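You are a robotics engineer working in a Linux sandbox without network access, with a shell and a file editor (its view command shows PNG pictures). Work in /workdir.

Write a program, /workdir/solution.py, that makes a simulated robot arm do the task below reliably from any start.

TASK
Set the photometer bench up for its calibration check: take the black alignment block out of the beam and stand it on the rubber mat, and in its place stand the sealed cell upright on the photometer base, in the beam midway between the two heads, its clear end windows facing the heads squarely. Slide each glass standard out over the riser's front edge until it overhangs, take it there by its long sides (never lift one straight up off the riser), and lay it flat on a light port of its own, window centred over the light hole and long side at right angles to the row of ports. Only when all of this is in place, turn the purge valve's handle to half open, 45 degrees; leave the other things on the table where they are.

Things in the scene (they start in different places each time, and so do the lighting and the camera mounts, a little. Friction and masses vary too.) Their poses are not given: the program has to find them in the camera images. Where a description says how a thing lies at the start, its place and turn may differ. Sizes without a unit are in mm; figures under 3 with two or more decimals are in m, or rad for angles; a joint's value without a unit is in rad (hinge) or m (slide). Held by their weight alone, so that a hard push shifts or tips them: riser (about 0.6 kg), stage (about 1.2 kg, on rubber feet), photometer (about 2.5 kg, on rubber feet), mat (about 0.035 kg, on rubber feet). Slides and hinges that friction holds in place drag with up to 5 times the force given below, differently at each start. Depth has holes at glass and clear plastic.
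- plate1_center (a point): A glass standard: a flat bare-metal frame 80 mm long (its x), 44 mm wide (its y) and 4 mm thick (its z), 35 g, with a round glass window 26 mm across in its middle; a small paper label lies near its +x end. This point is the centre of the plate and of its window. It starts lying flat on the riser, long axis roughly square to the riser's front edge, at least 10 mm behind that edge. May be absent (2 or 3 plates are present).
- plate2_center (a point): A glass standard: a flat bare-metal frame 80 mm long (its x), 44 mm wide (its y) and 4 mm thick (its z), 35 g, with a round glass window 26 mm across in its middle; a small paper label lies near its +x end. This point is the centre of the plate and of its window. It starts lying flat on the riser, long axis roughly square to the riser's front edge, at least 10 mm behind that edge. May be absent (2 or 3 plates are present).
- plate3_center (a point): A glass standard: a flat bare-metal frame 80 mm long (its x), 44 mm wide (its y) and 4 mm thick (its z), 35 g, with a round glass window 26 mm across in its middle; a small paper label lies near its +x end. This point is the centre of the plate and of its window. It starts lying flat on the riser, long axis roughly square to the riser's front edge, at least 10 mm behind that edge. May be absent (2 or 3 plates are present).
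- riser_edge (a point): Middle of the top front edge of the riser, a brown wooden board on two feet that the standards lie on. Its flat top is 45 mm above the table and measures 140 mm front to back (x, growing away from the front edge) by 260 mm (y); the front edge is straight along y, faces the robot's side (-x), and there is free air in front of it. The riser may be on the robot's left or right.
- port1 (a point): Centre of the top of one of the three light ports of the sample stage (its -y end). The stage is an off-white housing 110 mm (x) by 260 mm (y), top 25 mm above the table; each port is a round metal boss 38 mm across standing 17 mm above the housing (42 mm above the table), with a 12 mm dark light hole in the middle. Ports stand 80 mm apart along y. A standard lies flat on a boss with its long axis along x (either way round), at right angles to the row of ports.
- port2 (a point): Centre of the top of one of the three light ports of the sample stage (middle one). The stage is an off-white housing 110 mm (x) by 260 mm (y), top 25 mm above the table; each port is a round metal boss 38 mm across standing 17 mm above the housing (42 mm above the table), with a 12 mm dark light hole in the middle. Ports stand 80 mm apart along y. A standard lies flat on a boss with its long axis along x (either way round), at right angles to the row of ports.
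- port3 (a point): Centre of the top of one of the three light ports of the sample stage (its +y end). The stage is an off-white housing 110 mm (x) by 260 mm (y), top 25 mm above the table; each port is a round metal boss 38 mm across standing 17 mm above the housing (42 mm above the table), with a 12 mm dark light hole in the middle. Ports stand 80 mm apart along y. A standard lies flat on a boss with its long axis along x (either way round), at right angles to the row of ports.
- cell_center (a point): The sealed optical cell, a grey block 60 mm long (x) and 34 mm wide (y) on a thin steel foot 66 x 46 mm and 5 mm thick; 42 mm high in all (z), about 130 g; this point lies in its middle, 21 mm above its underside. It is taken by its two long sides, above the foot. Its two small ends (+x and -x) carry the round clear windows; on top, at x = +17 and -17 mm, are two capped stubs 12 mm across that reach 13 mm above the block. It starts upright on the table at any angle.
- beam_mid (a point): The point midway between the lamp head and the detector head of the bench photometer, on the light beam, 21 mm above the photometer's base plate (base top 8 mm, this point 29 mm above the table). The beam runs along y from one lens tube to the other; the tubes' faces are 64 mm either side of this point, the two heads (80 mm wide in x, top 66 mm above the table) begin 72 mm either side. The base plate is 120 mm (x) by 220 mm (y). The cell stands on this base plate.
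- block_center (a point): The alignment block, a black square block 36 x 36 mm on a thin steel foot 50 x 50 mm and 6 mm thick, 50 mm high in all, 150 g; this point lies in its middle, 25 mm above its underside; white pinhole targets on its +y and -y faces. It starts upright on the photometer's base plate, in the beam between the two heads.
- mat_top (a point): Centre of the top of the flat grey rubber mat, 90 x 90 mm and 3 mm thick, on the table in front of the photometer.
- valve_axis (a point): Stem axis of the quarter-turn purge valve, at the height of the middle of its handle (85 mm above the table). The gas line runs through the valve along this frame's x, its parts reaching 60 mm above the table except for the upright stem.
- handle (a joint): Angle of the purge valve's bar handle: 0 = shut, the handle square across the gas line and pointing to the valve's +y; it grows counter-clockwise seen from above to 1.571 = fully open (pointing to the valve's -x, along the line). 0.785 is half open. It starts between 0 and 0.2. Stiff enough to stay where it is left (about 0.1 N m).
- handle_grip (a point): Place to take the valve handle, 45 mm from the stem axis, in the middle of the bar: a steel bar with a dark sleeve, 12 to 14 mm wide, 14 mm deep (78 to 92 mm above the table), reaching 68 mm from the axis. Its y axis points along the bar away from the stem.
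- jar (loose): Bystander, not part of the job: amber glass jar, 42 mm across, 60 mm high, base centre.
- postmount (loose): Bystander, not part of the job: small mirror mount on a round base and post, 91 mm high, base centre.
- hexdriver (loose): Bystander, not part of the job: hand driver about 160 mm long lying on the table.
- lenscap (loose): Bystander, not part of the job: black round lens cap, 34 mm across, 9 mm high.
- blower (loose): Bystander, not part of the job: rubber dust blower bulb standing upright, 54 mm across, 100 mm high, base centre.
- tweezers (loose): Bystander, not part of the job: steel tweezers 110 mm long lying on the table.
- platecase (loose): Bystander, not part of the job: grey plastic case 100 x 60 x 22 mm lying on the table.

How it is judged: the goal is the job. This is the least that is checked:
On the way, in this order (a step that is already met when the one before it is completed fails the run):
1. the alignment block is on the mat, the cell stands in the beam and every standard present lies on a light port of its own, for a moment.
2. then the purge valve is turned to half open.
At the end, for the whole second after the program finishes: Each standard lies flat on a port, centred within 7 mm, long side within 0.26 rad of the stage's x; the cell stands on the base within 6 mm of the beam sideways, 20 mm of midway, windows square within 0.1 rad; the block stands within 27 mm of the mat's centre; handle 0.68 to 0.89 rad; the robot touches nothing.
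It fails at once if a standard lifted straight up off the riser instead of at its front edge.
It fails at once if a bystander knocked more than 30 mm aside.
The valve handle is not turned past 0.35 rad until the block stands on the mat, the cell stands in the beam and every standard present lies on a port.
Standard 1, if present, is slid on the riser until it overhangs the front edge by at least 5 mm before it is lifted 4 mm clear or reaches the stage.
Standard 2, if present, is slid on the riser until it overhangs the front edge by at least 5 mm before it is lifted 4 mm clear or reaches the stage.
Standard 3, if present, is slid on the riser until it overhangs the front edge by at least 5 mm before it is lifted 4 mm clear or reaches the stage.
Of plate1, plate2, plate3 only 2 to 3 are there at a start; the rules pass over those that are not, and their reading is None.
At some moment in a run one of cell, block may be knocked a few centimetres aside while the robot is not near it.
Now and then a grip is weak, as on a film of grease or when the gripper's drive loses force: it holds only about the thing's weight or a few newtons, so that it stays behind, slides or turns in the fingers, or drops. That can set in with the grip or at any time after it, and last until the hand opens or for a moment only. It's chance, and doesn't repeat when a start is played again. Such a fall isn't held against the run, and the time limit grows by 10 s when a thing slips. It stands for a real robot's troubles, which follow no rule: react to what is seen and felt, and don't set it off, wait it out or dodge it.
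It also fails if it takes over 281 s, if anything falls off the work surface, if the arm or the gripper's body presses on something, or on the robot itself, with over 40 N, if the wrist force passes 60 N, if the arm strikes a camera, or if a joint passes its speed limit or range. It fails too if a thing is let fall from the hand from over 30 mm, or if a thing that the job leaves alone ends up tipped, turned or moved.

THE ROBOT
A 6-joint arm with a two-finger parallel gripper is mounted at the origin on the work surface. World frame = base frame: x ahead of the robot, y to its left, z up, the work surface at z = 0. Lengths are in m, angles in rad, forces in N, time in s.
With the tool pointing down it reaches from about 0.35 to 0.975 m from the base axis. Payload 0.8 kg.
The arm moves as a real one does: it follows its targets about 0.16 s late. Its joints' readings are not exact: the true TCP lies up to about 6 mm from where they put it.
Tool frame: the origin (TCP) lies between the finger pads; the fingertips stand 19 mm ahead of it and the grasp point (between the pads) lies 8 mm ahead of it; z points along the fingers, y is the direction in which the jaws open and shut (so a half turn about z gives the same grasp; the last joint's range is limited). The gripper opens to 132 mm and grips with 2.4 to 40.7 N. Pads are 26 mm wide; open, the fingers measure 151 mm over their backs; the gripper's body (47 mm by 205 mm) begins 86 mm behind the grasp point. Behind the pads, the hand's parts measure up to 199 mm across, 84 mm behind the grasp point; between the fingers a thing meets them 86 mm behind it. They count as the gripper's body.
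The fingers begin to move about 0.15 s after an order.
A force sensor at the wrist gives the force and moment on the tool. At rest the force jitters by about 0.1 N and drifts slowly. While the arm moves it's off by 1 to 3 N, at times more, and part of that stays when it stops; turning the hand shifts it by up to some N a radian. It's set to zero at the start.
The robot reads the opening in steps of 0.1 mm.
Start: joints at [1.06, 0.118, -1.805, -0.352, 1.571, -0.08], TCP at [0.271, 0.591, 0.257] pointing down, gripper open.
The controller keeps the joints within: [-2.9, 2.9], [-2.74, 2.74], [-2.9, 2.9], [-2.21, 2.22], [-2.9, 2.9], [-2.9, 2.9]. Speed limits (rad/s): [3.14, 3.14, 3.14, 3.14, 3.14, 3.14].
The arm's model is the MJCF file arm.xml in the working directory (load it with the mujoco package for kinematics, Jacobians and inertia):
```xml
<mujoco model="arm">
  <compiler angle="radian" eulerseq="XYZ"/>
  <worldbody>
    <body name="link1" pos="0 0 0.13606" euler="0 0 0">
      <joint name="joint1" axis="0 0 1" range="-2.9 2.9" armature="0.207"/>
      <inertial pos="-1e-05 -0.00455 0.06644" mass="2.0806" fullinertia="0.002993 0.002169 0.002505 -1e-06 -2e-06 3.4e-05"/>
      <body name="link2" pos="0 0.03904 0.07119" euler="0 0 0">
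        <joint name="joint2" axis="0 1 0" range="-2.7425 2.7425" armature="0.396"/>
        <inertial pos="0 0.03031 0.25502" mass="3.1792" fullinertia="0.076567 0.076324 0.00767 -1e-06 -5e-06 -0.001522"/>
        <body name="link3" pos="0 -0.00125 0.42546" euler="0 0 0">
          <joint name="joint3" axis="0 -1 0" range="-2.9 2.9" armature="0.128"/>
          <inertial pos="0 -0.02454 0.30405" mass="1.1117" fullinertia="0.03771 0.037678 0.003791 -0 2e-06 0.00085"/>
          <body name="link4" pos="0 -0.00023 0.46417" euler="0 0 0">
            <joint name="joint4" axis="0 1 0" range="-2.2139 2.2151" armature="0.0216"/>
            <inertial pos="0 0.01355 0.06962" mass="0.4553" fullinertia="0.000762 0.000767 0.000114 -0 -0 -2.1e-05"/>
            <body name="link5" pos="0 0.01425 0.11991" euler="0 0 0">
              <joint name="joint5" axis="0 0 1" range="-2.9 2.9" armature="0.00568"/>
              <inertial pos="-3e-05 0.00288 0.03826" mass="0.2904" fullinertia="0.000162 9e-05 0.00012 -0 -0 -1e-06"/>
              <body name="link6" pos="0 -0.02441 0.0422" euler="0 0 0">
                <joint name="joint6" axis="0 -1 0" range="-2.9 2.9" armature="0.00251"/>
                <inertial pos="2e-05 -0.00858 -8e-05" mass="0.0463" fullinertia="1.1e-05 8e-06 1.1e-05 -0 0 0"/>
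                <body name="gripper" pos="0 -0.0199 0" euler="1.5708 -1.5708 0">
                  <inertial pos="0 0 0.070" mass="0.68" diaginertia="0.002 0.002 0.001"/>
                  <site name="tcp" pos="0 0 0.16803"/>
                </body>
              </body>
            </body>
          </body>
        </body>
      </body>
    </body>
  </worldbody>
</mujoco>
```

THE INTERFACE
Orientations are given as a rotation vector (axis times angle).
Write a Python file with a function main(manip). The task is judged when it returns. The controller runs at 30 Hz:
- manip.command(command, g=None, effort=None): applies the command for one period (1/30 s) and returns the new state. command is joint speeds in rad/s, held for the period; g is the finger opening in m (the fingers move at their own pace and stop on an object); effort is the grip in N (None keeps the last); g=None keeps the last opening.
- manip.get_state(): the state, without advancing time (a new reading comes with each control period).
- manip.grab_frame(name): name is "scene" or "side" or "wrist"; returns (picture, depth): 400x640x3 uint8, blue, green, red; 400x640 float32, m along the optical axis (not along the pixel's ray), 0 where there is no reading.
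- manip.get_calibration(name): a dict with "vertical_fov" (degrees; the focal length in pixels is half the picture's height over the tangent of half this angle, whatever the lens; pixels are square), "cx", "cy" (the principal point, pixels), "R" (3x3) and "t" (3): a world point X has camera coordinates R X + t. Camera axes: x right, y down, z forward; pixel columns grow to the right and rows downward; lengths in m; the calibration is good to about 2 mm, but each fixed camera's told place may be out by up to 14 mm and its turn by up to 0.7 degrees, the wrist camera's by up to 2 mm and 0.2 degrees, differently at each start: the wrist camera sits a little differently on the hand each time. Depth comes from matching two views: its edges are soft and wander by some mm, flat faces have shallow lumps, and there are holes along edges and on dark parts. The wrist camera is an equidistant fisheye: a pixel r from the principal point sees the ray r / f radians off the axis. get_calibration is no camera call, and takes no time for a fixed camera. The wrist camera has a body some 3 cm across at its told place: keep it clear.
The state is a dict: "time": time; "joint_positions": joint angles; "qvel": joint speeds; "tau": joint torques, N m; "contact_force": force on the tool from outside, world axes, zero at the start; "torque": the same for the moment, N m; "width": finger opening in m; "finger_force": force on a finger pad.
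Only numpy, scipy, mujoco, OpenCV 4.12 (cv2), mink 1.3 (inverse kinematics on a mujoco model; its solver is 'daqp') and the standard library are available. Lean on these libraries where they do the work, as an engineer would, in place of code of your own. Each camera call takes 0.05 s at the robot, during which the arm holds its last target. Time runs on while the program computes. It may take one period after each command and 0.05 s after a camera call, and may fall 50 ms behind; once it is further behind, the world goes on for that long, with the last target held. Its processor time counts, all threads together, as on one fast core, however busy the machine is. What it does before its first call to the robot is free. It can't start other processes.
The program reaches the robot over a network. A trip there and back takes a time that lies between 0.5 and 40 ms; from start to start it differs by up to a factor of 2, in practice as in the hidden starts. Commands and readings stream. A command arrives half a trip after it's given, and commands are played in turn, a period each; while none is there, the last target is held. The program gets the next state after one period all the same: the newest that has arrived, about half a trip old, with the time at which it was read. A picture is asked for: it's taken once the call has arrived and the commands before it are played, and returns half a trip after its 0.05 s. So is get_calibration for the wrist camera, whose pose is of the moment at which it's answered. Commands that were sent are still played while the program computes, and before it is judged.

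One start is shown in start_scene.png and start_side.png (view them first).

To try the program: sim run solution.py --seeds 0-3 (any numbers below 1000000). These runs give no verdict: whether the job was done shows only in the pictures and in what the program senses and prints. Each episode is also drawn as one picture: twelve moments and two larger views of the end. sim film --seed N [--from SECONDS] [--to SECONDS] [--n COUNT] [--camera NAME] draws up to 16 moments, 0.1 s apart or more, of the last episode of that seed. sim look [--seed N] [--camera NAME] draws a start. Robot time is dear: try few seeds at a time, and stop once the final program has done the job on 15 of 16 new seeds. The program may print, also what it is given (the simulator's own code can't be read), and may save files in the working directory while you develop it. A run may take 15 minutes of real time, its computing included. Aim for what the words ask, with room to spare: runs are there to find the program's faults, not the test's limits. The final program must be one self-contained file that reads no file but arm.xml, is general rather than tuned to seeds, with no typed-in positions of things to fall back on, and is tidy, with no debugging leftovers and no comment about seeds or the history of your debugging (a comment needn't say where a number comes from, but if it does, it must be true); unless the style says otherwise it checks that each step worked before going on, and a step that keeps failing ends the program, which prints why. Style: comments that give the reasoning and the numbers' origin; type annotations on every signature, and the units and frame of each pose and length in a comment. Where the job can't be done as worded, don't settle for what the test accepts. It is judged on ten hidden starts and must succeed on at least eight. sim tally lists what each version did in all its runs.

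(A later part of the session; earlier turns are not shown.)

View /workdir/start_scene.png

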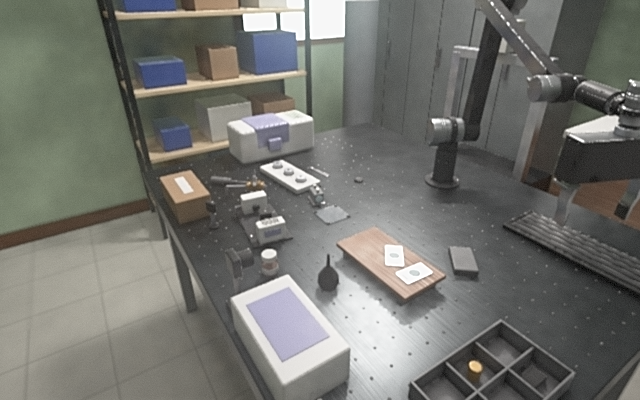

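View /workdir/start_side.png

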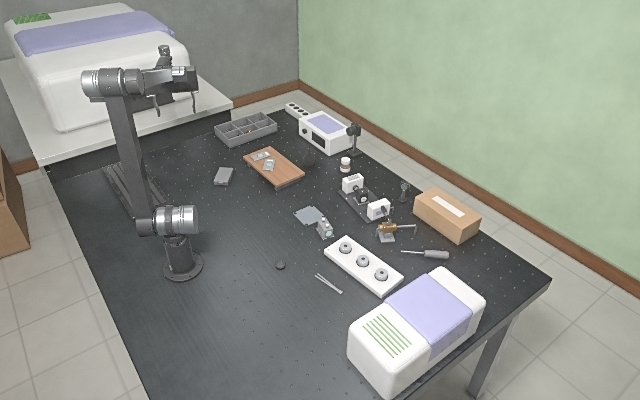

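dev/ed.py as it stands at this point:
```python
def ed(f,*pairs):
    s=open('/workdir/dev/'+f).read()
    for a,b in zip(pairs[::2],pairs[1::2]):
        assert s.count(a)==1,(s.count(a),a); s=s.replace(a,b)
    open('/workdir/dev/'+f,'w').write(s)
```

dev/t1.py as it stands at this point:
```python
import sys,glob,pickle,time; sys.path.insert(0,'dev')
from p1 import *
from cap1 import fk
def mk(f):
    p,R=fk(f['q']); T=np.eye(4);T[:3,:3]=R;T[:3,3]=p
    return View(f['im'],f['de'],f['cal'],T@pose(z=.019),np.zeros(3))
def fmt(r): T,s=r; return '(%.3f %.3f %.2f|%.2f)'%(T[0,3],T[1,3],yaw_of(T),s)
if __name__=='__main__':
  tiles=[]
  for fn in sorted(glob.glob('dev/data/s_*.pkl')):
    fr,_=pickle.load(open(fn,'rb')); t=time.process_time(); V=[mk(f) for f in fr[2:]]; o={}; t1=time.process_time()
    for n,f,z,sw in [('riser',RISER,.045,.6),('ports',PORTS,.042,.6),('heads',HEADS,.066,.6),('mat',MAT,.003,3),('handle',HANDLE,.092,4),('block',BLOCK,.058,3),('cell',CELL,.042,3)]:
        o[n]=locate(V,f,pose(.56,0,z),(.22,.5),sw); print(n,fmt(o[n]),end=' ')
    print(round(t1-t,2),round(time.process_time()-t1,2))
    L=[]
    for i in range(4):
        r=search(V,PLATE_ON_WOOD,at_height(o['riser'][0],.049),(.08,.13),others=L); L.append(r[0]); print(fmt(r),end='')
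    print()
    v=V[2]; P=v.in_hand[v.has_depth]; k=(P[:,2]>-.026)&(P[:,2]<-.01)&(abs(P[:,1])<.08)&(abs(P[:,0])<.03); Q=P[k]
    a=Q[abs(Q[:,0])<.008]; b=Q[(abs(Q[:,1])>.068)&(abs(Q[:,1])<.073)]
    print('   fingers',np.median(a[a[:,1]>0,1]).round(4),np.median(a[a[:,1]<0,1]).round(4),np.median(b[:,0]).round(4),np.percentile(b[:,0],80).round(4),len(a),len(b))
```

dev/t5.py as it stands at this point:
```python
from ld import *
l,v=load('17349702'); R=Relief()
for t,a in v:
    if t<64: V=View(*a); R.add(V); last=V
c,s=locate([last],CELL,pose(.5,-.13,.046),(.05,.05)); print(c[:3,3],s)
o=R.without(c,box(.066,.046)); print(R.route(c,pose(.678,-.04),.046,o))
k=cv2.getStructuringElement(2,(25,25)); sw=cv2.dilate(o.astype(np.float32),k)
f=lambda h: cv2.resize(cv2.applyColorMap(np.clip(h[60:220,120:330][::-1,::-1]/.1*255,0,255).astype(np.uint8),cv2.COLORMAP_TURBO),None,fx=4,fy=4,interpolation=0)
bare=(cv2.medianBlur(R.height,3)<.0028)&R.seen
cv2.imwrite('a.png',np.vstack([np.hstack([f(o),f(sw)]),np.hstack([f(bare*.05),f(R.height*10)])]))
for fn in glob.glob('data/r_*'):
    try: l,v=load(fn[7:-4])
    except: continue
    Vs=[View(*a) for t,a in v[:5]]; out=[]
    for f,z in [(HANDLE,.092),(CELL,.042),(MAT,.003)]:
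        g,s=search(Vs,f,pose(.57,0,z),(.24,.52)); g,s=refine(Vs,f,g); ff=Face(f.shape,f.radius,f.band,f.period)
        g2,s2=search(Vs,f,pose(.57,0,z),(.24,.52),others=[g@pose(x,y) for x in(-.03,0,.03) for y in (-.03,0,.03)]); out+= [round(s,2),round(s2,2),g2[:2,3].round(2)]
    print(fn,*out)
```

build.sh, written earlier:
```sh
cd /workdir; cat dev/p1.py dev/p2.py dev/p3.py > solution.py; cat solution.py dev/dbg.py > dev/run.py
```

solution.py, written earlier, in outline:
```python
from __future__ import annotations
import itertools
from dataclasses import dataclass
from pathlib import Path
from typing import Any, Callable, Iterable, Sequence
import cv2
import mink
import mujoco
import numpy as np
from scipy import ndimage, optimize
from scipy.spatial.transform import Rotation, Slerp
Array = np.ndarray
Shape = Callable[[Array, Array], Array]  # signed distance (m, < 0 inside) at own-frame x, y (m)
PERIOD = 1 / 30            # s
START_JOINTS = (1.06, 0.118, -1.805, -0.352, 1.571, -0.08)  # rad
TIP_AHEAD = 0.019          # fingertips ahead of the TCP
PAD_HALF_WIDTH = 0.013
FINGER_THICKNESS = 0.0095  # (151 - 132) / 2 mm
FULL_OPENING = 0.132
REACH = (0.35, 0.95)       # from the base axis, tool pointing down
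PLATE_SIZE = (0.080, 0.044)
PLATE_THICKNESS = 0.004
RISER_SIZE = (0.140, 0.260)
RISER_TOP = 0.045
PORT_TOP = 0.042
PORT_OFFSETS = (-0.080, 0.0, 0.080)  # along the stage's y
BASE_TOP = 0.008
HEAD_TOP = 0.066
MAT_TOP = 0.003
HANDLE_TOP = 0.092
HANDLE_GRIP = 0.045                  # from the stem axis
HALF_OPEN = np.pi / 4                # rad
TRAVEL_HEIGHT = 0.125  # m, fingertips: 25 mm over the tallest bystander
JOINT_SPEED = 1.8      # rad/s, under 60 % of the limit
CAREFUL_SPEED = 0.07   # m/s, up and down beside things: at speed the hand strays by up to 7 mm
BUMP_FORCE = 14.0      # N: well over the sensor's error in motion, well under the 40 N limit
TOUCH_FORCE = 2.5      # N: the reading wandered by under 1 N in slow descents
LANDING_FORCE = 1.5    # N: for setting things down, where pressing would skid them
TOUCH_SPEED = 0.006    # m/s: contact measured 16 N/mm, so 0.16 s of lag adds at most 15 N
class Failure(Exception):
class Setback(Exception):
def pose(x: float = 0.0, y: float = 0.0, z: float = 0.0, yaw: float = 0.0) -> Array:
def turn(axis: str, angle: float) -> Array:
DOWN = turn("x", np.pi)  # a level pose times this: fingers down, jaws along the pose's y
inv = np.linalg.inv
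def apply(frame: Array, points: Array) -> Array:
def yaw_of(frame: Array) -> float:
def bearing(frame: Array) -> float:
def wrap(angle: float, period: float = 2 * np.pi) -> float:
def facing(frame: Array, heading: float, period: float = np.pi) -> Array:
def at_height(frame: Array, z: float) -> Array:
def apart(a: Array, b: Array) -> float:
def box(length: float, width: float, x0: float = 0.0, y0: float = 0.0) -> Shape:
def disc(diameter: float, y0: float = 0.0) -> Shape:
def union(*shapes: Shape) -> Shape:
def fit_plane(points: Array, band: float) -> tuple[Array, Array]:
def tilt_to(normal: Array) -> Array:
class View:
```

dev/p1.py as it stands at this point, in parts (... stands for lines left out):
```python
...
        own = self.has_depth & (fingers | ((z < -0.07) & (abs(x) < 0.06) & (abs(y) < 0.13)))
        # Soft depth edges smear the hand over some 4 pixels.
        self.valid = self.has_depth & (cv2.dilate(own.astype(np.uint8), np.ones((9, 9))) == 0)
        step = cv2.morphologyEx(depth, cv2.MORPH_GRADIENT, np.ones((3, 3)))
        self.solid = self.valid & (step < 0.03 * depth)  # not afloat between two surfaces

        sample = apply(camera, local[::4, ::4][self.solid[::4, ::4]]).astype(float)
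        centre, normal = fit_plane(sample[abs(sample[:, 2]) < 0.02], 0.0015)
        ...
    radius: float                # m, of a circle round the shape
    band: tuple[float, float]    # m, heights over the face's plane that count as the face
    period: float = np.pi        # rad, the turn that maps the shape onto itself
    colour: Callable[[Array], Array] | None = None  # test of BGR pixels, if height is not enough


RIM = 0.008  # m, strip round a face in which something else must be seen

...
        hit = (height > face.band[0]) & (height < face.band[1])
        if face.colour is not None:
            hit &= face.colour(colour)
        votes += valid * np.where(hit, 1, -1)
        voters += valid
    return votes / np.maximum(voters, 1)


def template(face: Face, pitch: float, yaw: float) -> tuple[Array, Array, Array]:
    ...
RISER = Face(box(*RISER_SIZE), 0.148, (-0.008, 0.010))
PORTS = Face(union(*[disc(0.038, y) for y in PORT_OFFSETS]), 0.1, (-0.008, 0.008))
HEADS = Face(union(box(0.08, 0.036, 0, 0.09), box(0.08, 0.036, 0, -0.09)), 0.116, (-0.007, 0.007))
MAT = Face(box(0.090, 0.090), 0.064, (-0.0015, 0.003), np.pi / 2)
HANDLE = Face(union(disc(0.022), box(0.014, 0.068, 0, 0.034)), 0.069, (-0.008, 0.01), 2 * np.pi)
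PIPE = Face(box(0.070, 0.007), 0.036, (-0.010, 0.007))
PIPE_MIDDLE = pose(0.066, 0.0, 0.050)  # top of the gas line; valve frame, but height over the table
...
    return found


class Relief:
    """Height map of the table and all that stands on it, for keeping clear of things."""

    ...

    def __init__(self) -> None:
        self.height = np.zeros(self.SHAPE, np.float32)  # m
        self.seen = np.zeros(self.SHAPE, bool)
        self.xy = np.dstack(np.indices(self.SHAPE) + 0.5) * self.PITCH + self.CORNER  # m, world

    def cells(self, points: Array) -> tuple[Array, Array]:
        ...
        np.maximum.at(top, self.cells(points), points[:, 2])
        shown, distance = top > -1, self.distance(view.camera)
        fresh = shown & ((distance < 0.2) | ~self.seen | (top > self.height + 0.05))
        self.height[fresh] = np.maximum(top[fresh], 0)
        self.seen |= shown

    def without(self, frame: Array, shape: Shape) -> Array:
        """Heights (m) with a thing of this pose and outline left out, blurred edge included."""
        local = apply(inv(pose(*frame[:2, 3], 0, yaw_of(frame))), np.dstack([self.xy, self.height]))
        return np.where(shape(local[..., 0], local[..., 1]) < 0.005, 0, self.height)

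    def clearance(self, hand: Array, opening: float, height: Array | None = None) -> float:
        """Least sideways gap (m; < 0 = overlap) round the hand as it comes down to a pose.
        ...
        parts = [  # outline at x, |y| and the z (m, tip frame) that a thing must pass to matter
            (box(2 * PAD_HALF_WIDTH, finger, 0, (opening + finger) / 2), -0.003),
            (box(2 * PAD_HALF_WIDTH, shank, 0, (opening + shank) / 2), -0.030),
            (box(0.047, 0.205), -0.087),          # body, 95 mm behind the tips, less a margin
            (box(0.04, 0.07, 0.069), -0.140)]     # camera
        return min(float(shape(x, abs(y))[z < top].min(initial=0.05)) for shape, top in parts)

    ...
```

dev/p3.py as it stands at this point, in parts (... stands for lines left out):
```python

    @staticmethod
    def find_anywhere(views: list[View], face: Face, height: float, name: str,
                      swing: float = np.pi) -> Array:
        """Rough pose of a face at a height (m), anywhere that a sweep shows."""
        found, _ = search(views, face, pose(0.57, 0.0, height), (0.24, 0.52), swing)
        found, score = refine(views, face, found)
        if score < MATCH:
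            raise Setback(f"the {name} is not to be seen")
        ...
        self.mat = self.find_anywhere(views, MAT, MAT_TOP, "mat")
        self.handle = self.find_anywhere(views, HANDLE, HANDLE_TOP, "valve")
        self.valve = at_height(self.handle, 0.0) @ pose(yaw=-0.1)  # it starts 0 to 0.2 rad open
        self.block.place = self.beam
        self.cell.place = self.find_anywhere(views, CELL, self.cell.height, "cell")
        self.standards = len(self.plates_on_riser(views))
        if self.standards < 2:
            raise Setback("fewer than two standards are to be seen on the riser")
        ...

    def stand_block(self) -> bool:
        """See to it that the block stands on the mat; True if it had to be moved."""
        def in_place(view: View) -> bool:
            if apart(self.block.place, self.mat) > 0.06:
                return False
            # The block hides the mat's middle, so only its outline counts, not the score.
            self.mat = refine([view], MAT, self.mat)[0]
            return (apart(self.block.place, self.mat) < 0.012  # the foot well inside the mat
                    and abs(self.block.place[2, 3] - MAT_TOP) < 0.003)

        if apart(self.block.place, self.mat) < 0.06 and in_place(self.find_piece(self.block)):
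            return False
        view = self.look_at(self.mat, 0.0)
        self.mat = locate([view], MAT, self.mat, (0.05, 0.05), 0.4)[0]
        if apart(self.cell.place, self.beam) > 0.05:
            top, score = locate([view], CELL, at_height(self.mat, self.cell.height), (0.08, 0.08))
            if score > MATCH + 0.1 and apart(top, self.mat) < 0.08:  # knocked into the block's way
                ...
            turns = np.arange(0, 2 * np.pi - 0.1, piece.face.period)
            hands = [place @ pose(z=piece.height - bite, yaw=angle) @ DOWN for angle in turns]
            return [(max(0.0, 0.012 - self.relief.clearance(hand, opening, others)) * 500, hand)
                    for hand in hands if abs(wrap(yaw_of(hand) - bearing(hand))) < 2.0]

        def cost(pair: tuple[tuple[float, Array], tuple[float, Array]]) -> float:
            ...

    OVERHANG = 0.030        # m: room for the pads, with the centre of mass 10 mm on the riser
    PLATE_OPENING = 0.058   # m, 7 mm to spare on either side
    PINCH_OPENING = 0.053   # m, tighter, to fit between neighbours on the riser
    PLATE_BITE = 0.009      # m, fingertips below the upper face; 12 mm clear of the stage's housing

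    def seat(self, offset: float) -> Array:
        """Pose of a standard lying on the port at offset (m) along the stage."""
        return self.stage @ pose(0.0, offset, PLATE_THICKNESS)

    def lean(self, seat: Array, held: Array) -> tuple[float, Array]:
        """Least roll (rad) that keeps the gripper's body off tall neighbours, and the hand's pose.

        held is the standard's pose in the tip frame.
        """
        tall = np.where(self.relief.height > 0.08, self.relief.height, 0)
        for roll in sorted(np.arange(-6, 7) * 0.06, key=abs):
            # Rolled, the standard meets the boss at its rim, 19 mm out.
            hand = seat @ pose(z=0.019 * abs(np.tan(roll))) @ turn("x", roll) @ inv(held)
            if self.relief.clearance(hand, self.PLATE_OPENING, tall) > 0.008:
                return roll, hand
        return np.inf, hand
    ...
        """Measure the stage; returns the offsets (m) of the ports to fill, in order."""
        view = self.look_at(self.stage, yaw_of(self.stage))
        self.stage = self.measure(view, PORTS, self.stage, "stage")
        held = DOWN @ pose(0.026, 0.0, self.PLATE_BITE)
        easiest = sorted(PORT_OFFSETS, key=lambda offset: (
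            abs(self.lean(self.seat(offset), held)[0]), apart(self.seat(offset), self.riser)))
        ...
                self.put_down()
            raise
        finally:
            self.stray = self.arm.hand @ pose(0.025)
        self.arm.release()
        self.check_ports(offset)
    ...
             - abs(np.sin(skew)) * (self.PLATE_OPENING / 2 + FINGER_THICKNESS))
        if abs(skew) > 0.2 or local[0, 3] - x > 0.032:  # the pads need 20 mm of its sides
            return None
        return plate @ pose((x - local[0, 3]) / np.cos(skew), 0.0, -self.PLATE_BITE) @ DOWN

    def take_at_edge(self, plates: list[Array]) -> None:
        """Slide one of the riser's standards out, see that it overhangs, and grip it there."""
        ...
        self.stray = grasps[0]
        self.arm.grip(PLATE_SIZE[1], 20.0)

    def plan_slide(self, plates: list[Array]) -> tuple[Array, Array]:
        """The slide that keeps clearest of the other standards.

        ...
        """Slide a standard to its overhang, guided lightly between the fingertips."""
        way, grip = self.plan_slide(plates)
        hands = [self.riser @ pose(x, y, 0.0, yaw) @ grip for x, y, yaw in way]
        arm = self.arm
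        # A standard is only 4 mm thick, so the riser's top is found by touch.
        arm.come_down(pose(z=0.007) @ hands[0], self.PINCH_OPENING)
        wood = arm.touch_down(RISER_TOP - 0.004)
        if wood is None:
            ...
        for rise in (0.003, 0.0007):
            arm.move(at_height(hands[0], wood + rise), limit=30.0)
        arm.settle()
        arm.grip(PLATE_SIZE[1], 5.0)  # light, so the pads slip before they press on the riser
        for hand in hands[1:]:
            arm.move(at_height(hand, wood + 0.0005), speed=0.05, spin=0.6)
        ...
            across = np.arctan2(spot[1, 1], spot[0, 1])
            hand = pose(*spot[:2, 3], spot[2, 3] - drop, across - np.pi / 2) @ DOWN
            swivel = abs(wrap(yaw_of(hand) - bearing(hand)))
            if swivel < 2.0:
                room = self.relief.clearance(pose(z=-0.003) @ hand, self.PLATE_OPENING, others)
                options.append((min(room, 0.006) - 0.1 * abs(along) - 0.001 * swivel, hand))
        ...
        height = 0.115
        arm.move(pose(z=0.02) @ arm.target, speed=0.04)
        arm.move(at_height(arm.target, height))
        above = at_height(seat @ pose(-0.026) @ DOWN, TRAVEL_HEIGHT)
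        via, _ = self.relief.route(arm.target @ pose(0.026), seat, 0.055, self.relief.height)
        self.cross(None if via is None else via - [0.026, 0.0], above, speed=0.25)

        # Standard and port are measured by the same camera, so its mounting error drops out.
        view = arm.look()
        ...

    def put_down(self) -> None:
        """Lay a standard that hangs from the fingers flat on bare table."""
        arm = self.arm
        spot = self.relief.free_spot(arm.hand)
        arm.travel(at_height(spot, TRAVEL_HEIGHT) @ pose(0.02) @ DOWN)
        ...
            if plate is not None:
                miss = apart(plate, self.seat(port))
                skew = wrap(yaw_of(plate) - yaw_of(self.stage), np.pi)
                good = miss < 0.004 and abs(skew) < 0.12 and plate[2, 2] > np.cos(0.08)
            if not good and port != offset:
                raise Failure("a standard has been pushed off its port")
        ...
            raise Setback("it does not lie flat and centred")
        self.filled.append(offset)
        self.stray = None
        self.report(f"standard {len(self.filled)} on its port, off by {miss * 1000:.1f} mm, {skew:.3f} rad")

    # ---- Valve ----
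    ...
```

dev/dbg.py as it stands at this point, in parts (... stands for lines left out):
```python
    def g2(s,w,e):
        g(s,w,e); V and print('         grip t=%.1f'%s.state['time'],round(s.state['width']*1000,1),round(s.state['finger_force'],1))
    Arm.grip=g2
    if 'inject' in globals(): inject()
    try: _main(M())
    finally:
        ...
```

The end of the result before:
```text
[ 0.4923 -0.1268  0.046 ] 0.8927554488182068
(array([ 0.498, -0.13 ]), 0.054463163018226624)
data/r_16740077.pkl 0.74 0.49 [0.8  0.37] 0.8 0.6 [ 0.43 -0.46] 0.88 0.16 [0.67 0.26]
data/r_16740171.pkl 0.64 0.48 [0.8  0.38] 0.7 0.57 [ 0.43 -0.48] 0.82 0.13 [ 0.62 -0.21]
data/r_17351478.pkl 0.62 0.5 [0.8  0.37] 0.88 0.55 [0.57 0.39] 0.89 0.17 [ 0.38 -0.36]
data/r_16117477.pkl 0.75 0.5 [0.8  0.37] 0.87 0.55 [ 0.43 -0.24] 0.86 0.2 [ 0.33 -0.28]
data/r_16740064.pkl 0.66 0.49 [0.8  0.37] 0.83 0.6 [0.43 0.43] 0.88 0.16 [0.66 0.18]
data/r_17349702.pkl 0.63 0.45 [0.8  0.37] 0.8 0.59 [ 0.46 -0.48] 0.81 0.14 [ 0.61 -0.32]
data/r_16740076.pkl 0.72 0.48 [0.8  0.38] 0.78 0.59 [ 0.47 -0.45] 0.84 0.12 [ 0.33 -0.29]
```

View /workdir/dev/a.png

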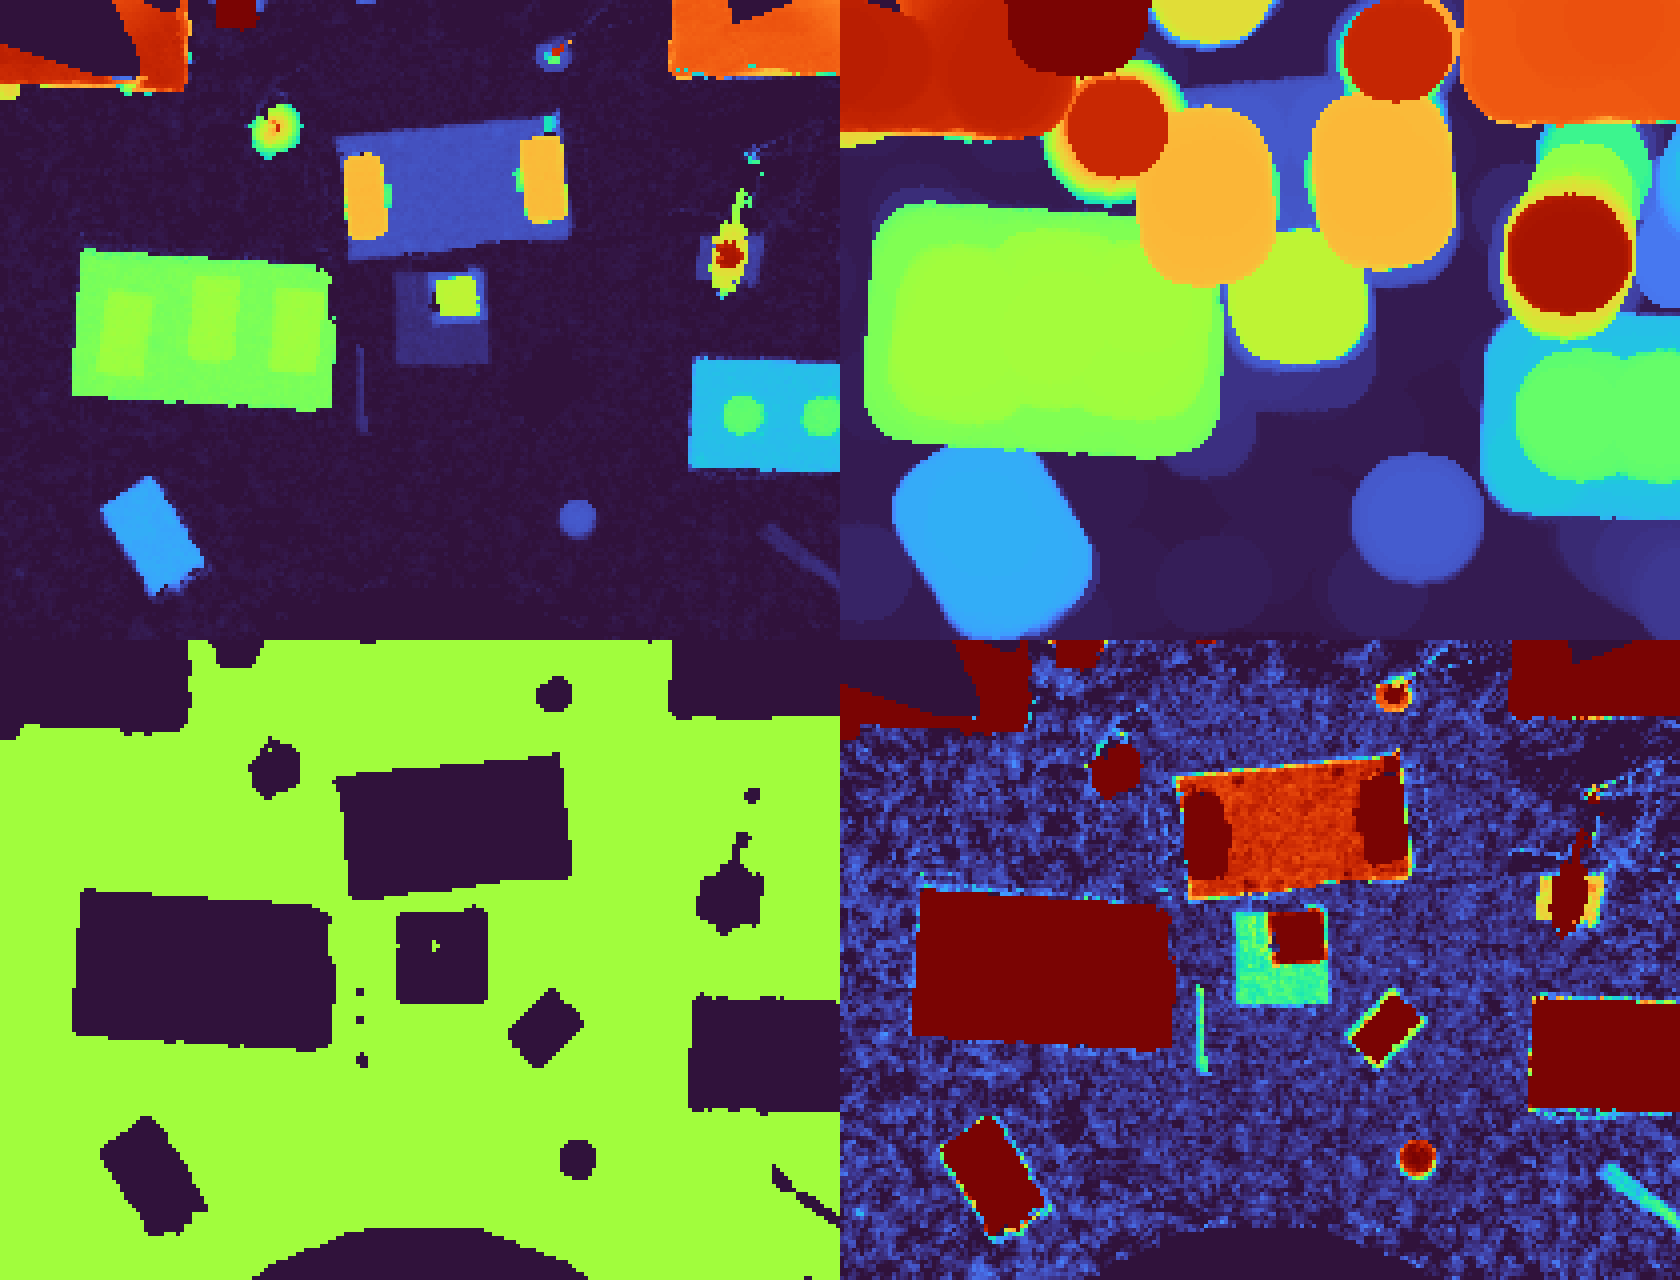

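```bash
cd /workdir/dev; python3 - <<'E'
from ed import ed
ed('p1.py','''        step = cv2.morphologyEx(depth, cv2.MORPH_GRADIENT, np.ones((3, 3)))
        self.solid = self.valid & (step < 0.03 * depth)  # not afloat between two surfaces
''','''        nearest = cv2.erode(np.where(self.has_depth, depth, np.float32(9)), np.ones((3, 3)))
        self.solid = self.valid & (depth < 1.015 * nearest)  # not afloat behind an edge
''',
'''    colour: Callable[[Array], Array] | None = None  # test of BGR pixels, if height is not enough
''','''    colour: Callable[[Array], Array] | None = None  # test of BGR pixels, if height is not enough
    covered: bool = False        # things may stand on it, so higher surfaces tell nothing
''',
'''        votes += valid * np.where(hit, 1, -1)
        voters += valid
    return votes / np.maximum(voters, 1)
''','''        if face.covered:
            valid &= height < face.band[1]
        # Slanting views blur outlines, so the one from most nearly above has the most say.
        x0, y0 = (inv(plane) @ view.camera)[:2, 3]
        weight = valid / (1 + ((x - x0) ** 2 + (y - y0) ** 2) / 0.15 ** 2) ** 3
        votes += np.where(hit, weight, -weight)
        voters += weight
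    return votes / np.maximum(voters, 1e-9)
''',
"(-0.0015, 0.003), np.pi / 2)","(-0.0015, 0.003), np.pi / 2, covered=True)",
"box(0.014, 0.068, 0, 0.034)), 0.069, (-0.008, 0.01)","box(0.012, 0.068, 0, 0.034)), 0.069, (-0.02, 0.01)",
'''        self.seen = np.zeros(self.SHAPE, bool)
''','''        self.pinned = np.zeros(self.SHAPE, np.float32)  # m, least heights, whatever is seen
        self.seen = np.zeros(self.SHAPE, bool)
''',
'''        self.height[fresh] = np.maximum(top[fresh], 0)
        self.seen |= shown

    def without(self, frame: Array, shape: Shape) -> Array:
        """Heights (m) with a thing of this pose and outline left out, blurred edge included."""
        local = apply(inv(pose(*frame[:2, 3], 0, yaw_of(frame))), np.dstack([self.xy, self.height]))
        return np.where(shape(local[..., 0], local[..., 1]) < 0.005, 0, self.height)
''','''        self.height = np.maximum(np.where(fresh, top, self.height), self.pinned)
        self.seen |= shown

    def under(self, frame: Array, shape: Shape) -> Array:
        """The cells under a thing of this pose and outline, its blurred edge included."""
        local = apply(inv(pose(*frame[:2, 3], 0, yaw_of(frame))), np.dstack([self.xy, self.height]))
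        return shape(local[..., 0], local[..., 1]) < 0.005

    def pin(self, frame: Array, shape: Shape) -> None:
        """Keep a top face in the map that is too thin, or too far aloft, to show in every view."""
        self.pinned[self.under(frame, shape)] = frame[2, 3]
        self.height = np.maximum(self.height, self.pinned)

    def without(self, frame: Array, shape: Shape) -> Array:
        """Heights (m) with a thing of this pose and outline left out."""
        return np.where(self.under(frame, shape), 0, self.height)
''',
'''            (box(0.047, 0.205), -0.087),          # body, 95 mm behind the tips, less a margin
''','''            (BODY, -BODY_BEHIND),
''',
'''class Relief:''','''BODY = box(0.047, 0.205)  # the gripper's body, tip frame
BODY_BEHIND = 0.087       # m: it begins 95 mm behind the fingertips, less a margin


class Relief:''')
s=open('p3.py').read()
a=s.index('    def plan_slide'); b=s.index('        arm = self.arm\n        # A standard is only')
s=s[:a]+'''    def plan_slide(self, plates: list[Array]) -> tuple[list[Array], float]:
        """The slide that keeps clearest of the other standards and of tall neighbours.

        Returns the hand's poses at the start, where the standard is squared up, and at the end,
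        and the width (m) that it pinches. Inside, x + iy (m) are points in the riser's frame.
        """
        def outline(length: float, width: float) -> Array:
            x, y = np.mgrid[-0.5:0.5:7j, -0.5:0.5:7j].reshape(2, -1)
            return x * length + 1j * y * width

        def intrusion(points: Array, shape: Shape, places: Array, margin: float) -> float:
            """How far (m) points come within margin (m) of a shape at rows of x, y, turn."""
            x, y, yaw = np.reshape(places, (-1, 3)).T
            local = (points.reshape(-1, 1) - x - 1j * y) * np.exp(-1j * yaw)
            return margin - shape(local.real, local.imag).min(initial=margin)

        places = np.array([[*p[:2, 3], yaw_of(p)] for p in inv(self.riser) @ np.array(plates)])
        high = self.relief.height > RISER_TOP + PLATE_THICKNESS - self.PLATE_BITE + BODY_BEHIND
        high &= ~ndimage.binary_erosion(high) & (self.relief.distance(self.riser) < 0.3)
        tall = apply(inv(self.riser), np.c_[self.relief.xy[high], np.zeros(high.sum())]) @ [1, 1j, 0]
        end_x = (PLATE_SIZE[0] - RISER_SIZE[0]) / 2 - self.OVERHANG
        side = (RISER_SIZE[1] - PLATE_SIZE[1]) / 2
        outwards = bearing(self.riser) - yaw_of(self.riser)

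        # A pinch is a place along the standard (m) and a turn of the hand (rad). Pinching the ends
        # turns the gripper's long body out of the way of a tall thing beside the riser.
        pinches = [(along, 0.0) for along in np.arange(-2, 3) * 0.012]
        pinches += [(0.0, np.pi / 2), (0.0, -np.pi / 2)]
        options = []
        for k, flip, (along, twist), share, shift in itertools.product(
                range(len(places)), (0, 1), pinches, (1.0, 0.5, 0.0), np.arange(-7, 8) * 0.012):
            x, y, yaw = places[k]
            yaw -= flip * np.copysign(np.pi, yaw)
            in_range = max(abs(yaw + twist - outwards), abs(twist - outwards)) < WRIST_SWIVEL
            over_wood = x + along * np.cos(yaw) > -RISER_SIZE[0] / 2
            if in_range and over_wood and abs(y + shift) < max(side, abs(y) + 1e-6):
                way = np.array([[x, y, yaw], [x + share * (end_x - x), y + shift, 0.0],
                                [end_x, y + shift, 0.0]])
                # Among clear slides: short, with little turning, and held near the middle.
                effort = abs(shift) + abs(along) + 0.02 * (abs(yaw) + abs(twist)) - 0.01 * share
                options.append((0.03 * effort, k, way, along, twist))

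        least, u = np.inf, np.linspace(0, 1, 8)[:, None]
        for effort, k, way, along, twist in sorted(options, key=lambda option: option[0]):
            if effort > least:
                break
            width, others = PLATE_SIZE[0 if twist else 1], np.delete(places, k, axis=0)
            fingers = outline(2 * PAD_HALF_WIDTH, width + self.PINCH_SPARE + 2 * FINGER_THICKNESS)
            fingers = fingers * np.exp(1j * twist) + along
            x, y, yaw = np.vstack([a + u * (b - a) for a, b in zip(way, way[1:])]).T
            swept = np.outer(np.r_[fingers, outline(*PLATE_SIZE)], np.exp(1j * yaw)) + x + 1j * y
            hands = np.c_[x + along * np.cos(yaw), y + along * np.sin(yaw), yaw + twist]
            hands = np.vstack([hands, [end_x - self.EDGE_GRIP, y[-1], 0.0]])
            cost = (effort + intrusion(swept, PLATE.shape, others, 0.007)
                    + 3 * intrusion(swept[:len(fingers), 0], PLATE.shape, others, 0.005)
                    + 10 * intrusion(tall, BODY, hands, 0.014))
            if cost < least:
                least, grip = cost, pose(along, yaw=twist) @ DOWN
                best = [self.riser @ pose(a, b, 0.0, c) @ grip for a, b, c in way], width
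        return best

    def slide(self, plates: list[Array]) -> None:
        """Slide a standard to its overhang, guided lightly between the fingertips."""
        hands, width = self.plan_slide(plates)
'''+s[b:]
open('p3.py','w').write(s)
ed('p3.py',"hands[0], self.PINCH_OPENING)","hands[0], width + self.PINCH_SPARE)","arm.grip(PLATE_SIZE[1], 5.0)","arm.grip(width, 5.0)",
"    PINCH_OPENING = 0.053   # m, tighter, to fit between neighbours on the riser\n","    PINCH_SPARE = 0.009     # m, in all: tighter, to fit between neighbours on the riser\n    EDGE_GRIP = 0.0265      # m, from the centre to where the pads then take it\n",
"held = DOWN @ pose(0.026, 0.0","held = DOWN @ pose(self.EDGE_GRIP, 0.0",
"self.arm.hand @ pose(0.025)","self.arm.hand @ pose(self.EDGE_GRIP)",
'''        above = at_height(seat @ pose(-0.026) @ DOWN, TRAVEL_HEIGHT)
        via, _ = self.relief.route(arm.target @ pose(0.026), seat, 0.055, self.relief.height)
        self.cross(None if via is None else via - [0.026, 0.0], above, speed=0.25)
''','''        above = at_height(seat @ pose(-self.EDGE_GRIP) @ DOWN, TRAVEL_HEIGHT)
        # It goes round things, so that it would fall on bare table.
        via, _ = self.relief.route(arm.target @ pose(self.EDGE_GRIP), seat, 0.055,
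                                   self.relief.height)
        self.cross(None if via is None else via - [self.EDGE_GRIP, 0.0], above, speed=0.2)
''',
'''        return plate @ pose((x - local[0, 3]) / np.cos(skew), 0.0, -self.PLATE_BITE) @ DOWN
''','''        hand = plate @ pose((x - local[0, 3]) / np.cos(skew), 0.0, -self.PLATE_BITE) @ DOWN
        return hand if self.relief.clearance(hand, self.PLATE_OPENING, self.tall()) > 0.003 else None
''',
'''        tall = np.where(self.relief.height > 0.08, self.relief.height, 0)
''','',
"self.PLATE_OPENING, tall) > 0.008","self.PLATE_OPENING, self.tall()) > 0.008",
'''    def lean(self''','''    def tall(self) -> Array:
        """Heights (m) of only those things that could meet the gripper's body."""
        return np.where(self.relief.height > 0.08, self.relief.height, 0)

    def lean(self''',
"bearing(hand))) < 2.0]","bearing(hand))) < WRIST_SWIVEL]","if swivel < 2.0:","if swivel < WRIST_SWIVEL:",
'''                      swing: float = np.pi) -> Array:
        """Rough pose of a face at a height (m), anywhere that a sweep shows."""
        found, _ = search(views, face, pose(0.57, 0.0, height), (0.24, 0.52), swing)
''','''                      swing: float = np.pi, others: Iterable[Array] = ()) -> Array:
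        """Rough pose of a face at a height (m), anywhere that a sweep shows (see search)."""
        found, _ = search(views, face, pose(0.57, 0.0, height), (0.24, 0.52), swing, others)
''',
'''        self.block.place = self.beam
        self.cell.place = self.find_anywhere(views, CELL, self.cell.height, "cell")
''','''        self.relief.pin(self.handle, HANDLE.shape)
        self.block.place = self.beam
        lookalikes = [self.seat(offset) for offset in PORT_OFFSETS] + [self.valve]
        self.cell.place = self.find_anywhere(views, CELL, self.cell.height, "cell",
                                             others=lookalikes)
''',
'''        def in_place(view: View) -> bool:
            if apart(self.block.place, self.mat) > 0.06:
                return False
            # The block hides the mat's middle, so only its outline counts, not the score.
            self.mat = refine([view], MAT, self.mat)[0]
            return (apart(self.block.place, self.mat) < 0.012  # the foot well inside the mat
                    and abs(self.block.place[2, 3] - MAT_TOP) < 0.003)
''','''        def measure_mat(view: View) -> bool:
            """A knock may drag the mat along. Up to half of it is hidden under the block."""
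            mat, score = locate([view], MAT, self.mat, (0.08, 0.08))
            if score > MATCH - 0.15:
                self.mat = mat
            return score > MATCH - 0.15

        def in_place(view: View) -> bool:
            return (measure_mat(view) and abs(self.block.place[2, 3] - MAT_TOP) < 0.003
                    and apart(self.block.place, self.mat) < 0.015)  # all its foot on the mat
''',
'''        self.mat = locate([view], MAT, self.mat, (0.05, 0.05), 0.4)[0]
''','''        if not measure_mat(view):
            self.mat = self.find_anywhere(self.sweep(), MAT, MAT_TOP, "mat")
''',
"good = miss < 0.004","good = miss < 0.0045",
'''{miss * 1000:.1f} mm, {skew:.3f} rad")''','''{miss * 1000:.1f} mm, {skew:.3f} rad")''')
ed('p1.py','''REACH = ''','''WRIST_SWIVEL = 2.1         # rad, used of joint 6's 2.9: the hand's turn from pointing outwards
REACH = ''')
ed('dbg.py',"    if 'inject' in","""    rt=Relief.route
    def r2(s,a,b,r,h):
        o=rt(s,a,b,r,h); r<.05 and o[1]>.012 and print('         route peak',round(o[1],3)); return o
    Relief.route=r2
    if 'inject' in""")
E
sh build.sh; cat >> t5.py <<'E'
import t1,time
print('--')
for fn in sorted(glob.glob('data/s_*'))+['17351478','16740171','16740076','16740064']:
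    if fn[0]=='d':
        fr,_=pickle.load(open(fn,'rb')); Vs=[View(f['im'],f['de'],f['cal'],tip(f['q']),.132,np.zeros(3)) for f in fr[2:]]
    else: Vs=[View(*a) for t,a in load(fn)[1][:5]]
    class A: 
        state={'time':0}; calibrate_camera=lambda s,v:0
    b=Bench.__new__(Bench); import solution; solution.Arm=lambda m:A(); b.__init__(None); b.sweep=lambda:Vs; b.report=lambda n:0
    for V in Vs: b.relief.add(V)
    t0=time.process_time(); b.survey(); t1_=time.process_time()
    blk=locate(Vs,BLOCK,at_height(b.beam,.058),(.05,.05))[0]
    o=b.relief.without(blk,b.block.foot); r1=b.relief.route(blk,b.mat,.041,o)
    o=np.where(b.relief.under(b.cell.place,b.cell.foot),0,o); o=np.where(b.relief.under(b.mat@pose(yaw=.4),box(.03,.03)),.053,o); r2=b.relief.route(b.cell.place,b.beam,.046,o)
    P=b.plates_on_riser(Vs); out=[]; t2=time.process_time()
    while P:
        h,w=b.plan_slide(P); k=int(np.argmin([apart(p,h[0]) for p in P])); P.pop(k); out.append((w,round(h[2][1,3]-h[0][1,3],3),round(yaw_of(h[0]),2)))
    print(fn,round(t1_-t0,1),round(r1[1],3),round(r2[1],3),[tuple(map(float,x)) for x in out],round(time.process_time()-t2,2))
E
sed -i 's/^import t1,time/import time/' t5.py; OMP_NUM_THREADS=1 python3 t5.py
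```

```text
[ 0.4923 -0.1268  0.046 ] 0.8927554488182068
(array([ 0.498, -0.146]), 0.0544644296169281)
data/r_16740077.pkl 0.76 0.5 [ 0.8  -0.38] 0.89 0.55 [ 0.43 -0.45] 0.88 0.39 [0.67 0.26]
data/r_16740171.pkl 0.82 0.5 [ 0.8  -0.16] 0.86 0.58 [0.73 0.21] 0.86 0.36 [ 0.63 -0.21]
data/r_17351478.pkl 0.78 0.5 [ 0.8  -0.39] 0.9 0.55 [0.57 0.39] 0.9 0.37 [ 0.65 -0.32]
data/r_16117477.pkl 0.8 0.52 [ 0.8  -0.44] 0.88 0.56 [ 0.43 -0.24] 0.9 0.4 [0.67 0.25]
data/r_16740064.pkl 0.78 0.46 [ 0.81 -0.44] 0.87 0.56 [0.44 0.27] 0.88 0.39 [0.67 0.18]
data/r_17349702.pkl 0.8 0.5 [ 0.8  -0.41] 0.86 0.56 [0.74 0.14] 0.87 0.34 [ 0.63 -0.31]
data/r_16740076.pkl 0.79 0.5 [ 0.8  -0.38] 0.87 0.58 [ 0.46 -0.3 ] 0.86 0.37 [0.64 0.14]
--
data/s_15129993.pkl 2.4 0.013 0.013 [(0.044, 0.001, -0.12), (0.044, 0.002, 1.49)] 0.03
data/s_15130261.pkl 2.4 0.01 0.01 [(0.044, 0.002, -1.26), (0.044, 0.003, 1.37)] 0.03
data/s_15130989.pkl 2.1 0.011 0.011 [(0.044, 0.003, -0.08), (0.044, 0.003, 0.16), (0.044, 0.004, 0.13)] 0.04
data/s_15131471.pkl 2.1 0.012 0.012 [(0.044, 0.002, 0.18), (0.044, 0.002, 0.47)] 0.03
data/s_15150164.pkl 3.6 0.011 0.011 [(0.044, -0.002, 0.07), (0.044, -0.002, -0.07), (0.044, -0.002, -0.12)] 0.07
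data/s_15150404.pkl 4.2 0.011 0.011 [(0.044, 0.003, -0.02), (0.044, 0.003, -0.46), (0.044, 0.003, -0.19)] 0.07
data/s_15151360.pkl 3.5 0.022 0.022 [(0.044, -0.001, 0.09), (0.044, -0.002, 0.15), (0.044, -0.002, 0.2)] 0.06
data/s_15152129.pkl 3.1 0.011 0.04 [(0.044, 0.004, -0.13), (0.044, 0.004, 0.12)] 0.04
17351478 3.1 0.011 0.012 [(0.044, 0.001, 0.16), (0.08, 0.049, -1.64)] 0.09
16740171 3.1 0.011 0.011 [(0.044, -0.001, 0.09), (0.044, -0.002, 0.14), (0.044, -0.002, 0.18)] 0.06
16740076 3.1 0.011 0.011 [(0.044, 0.003, -0.02), (0.044, 0.003, -0.46), (0.044, 0.003, -0.2)] 0.07
16740064 3.0 0.01 0.011 [(0.044, 0.002, -1.25), (0.044, 0.003, 1.37)] 0.03
```

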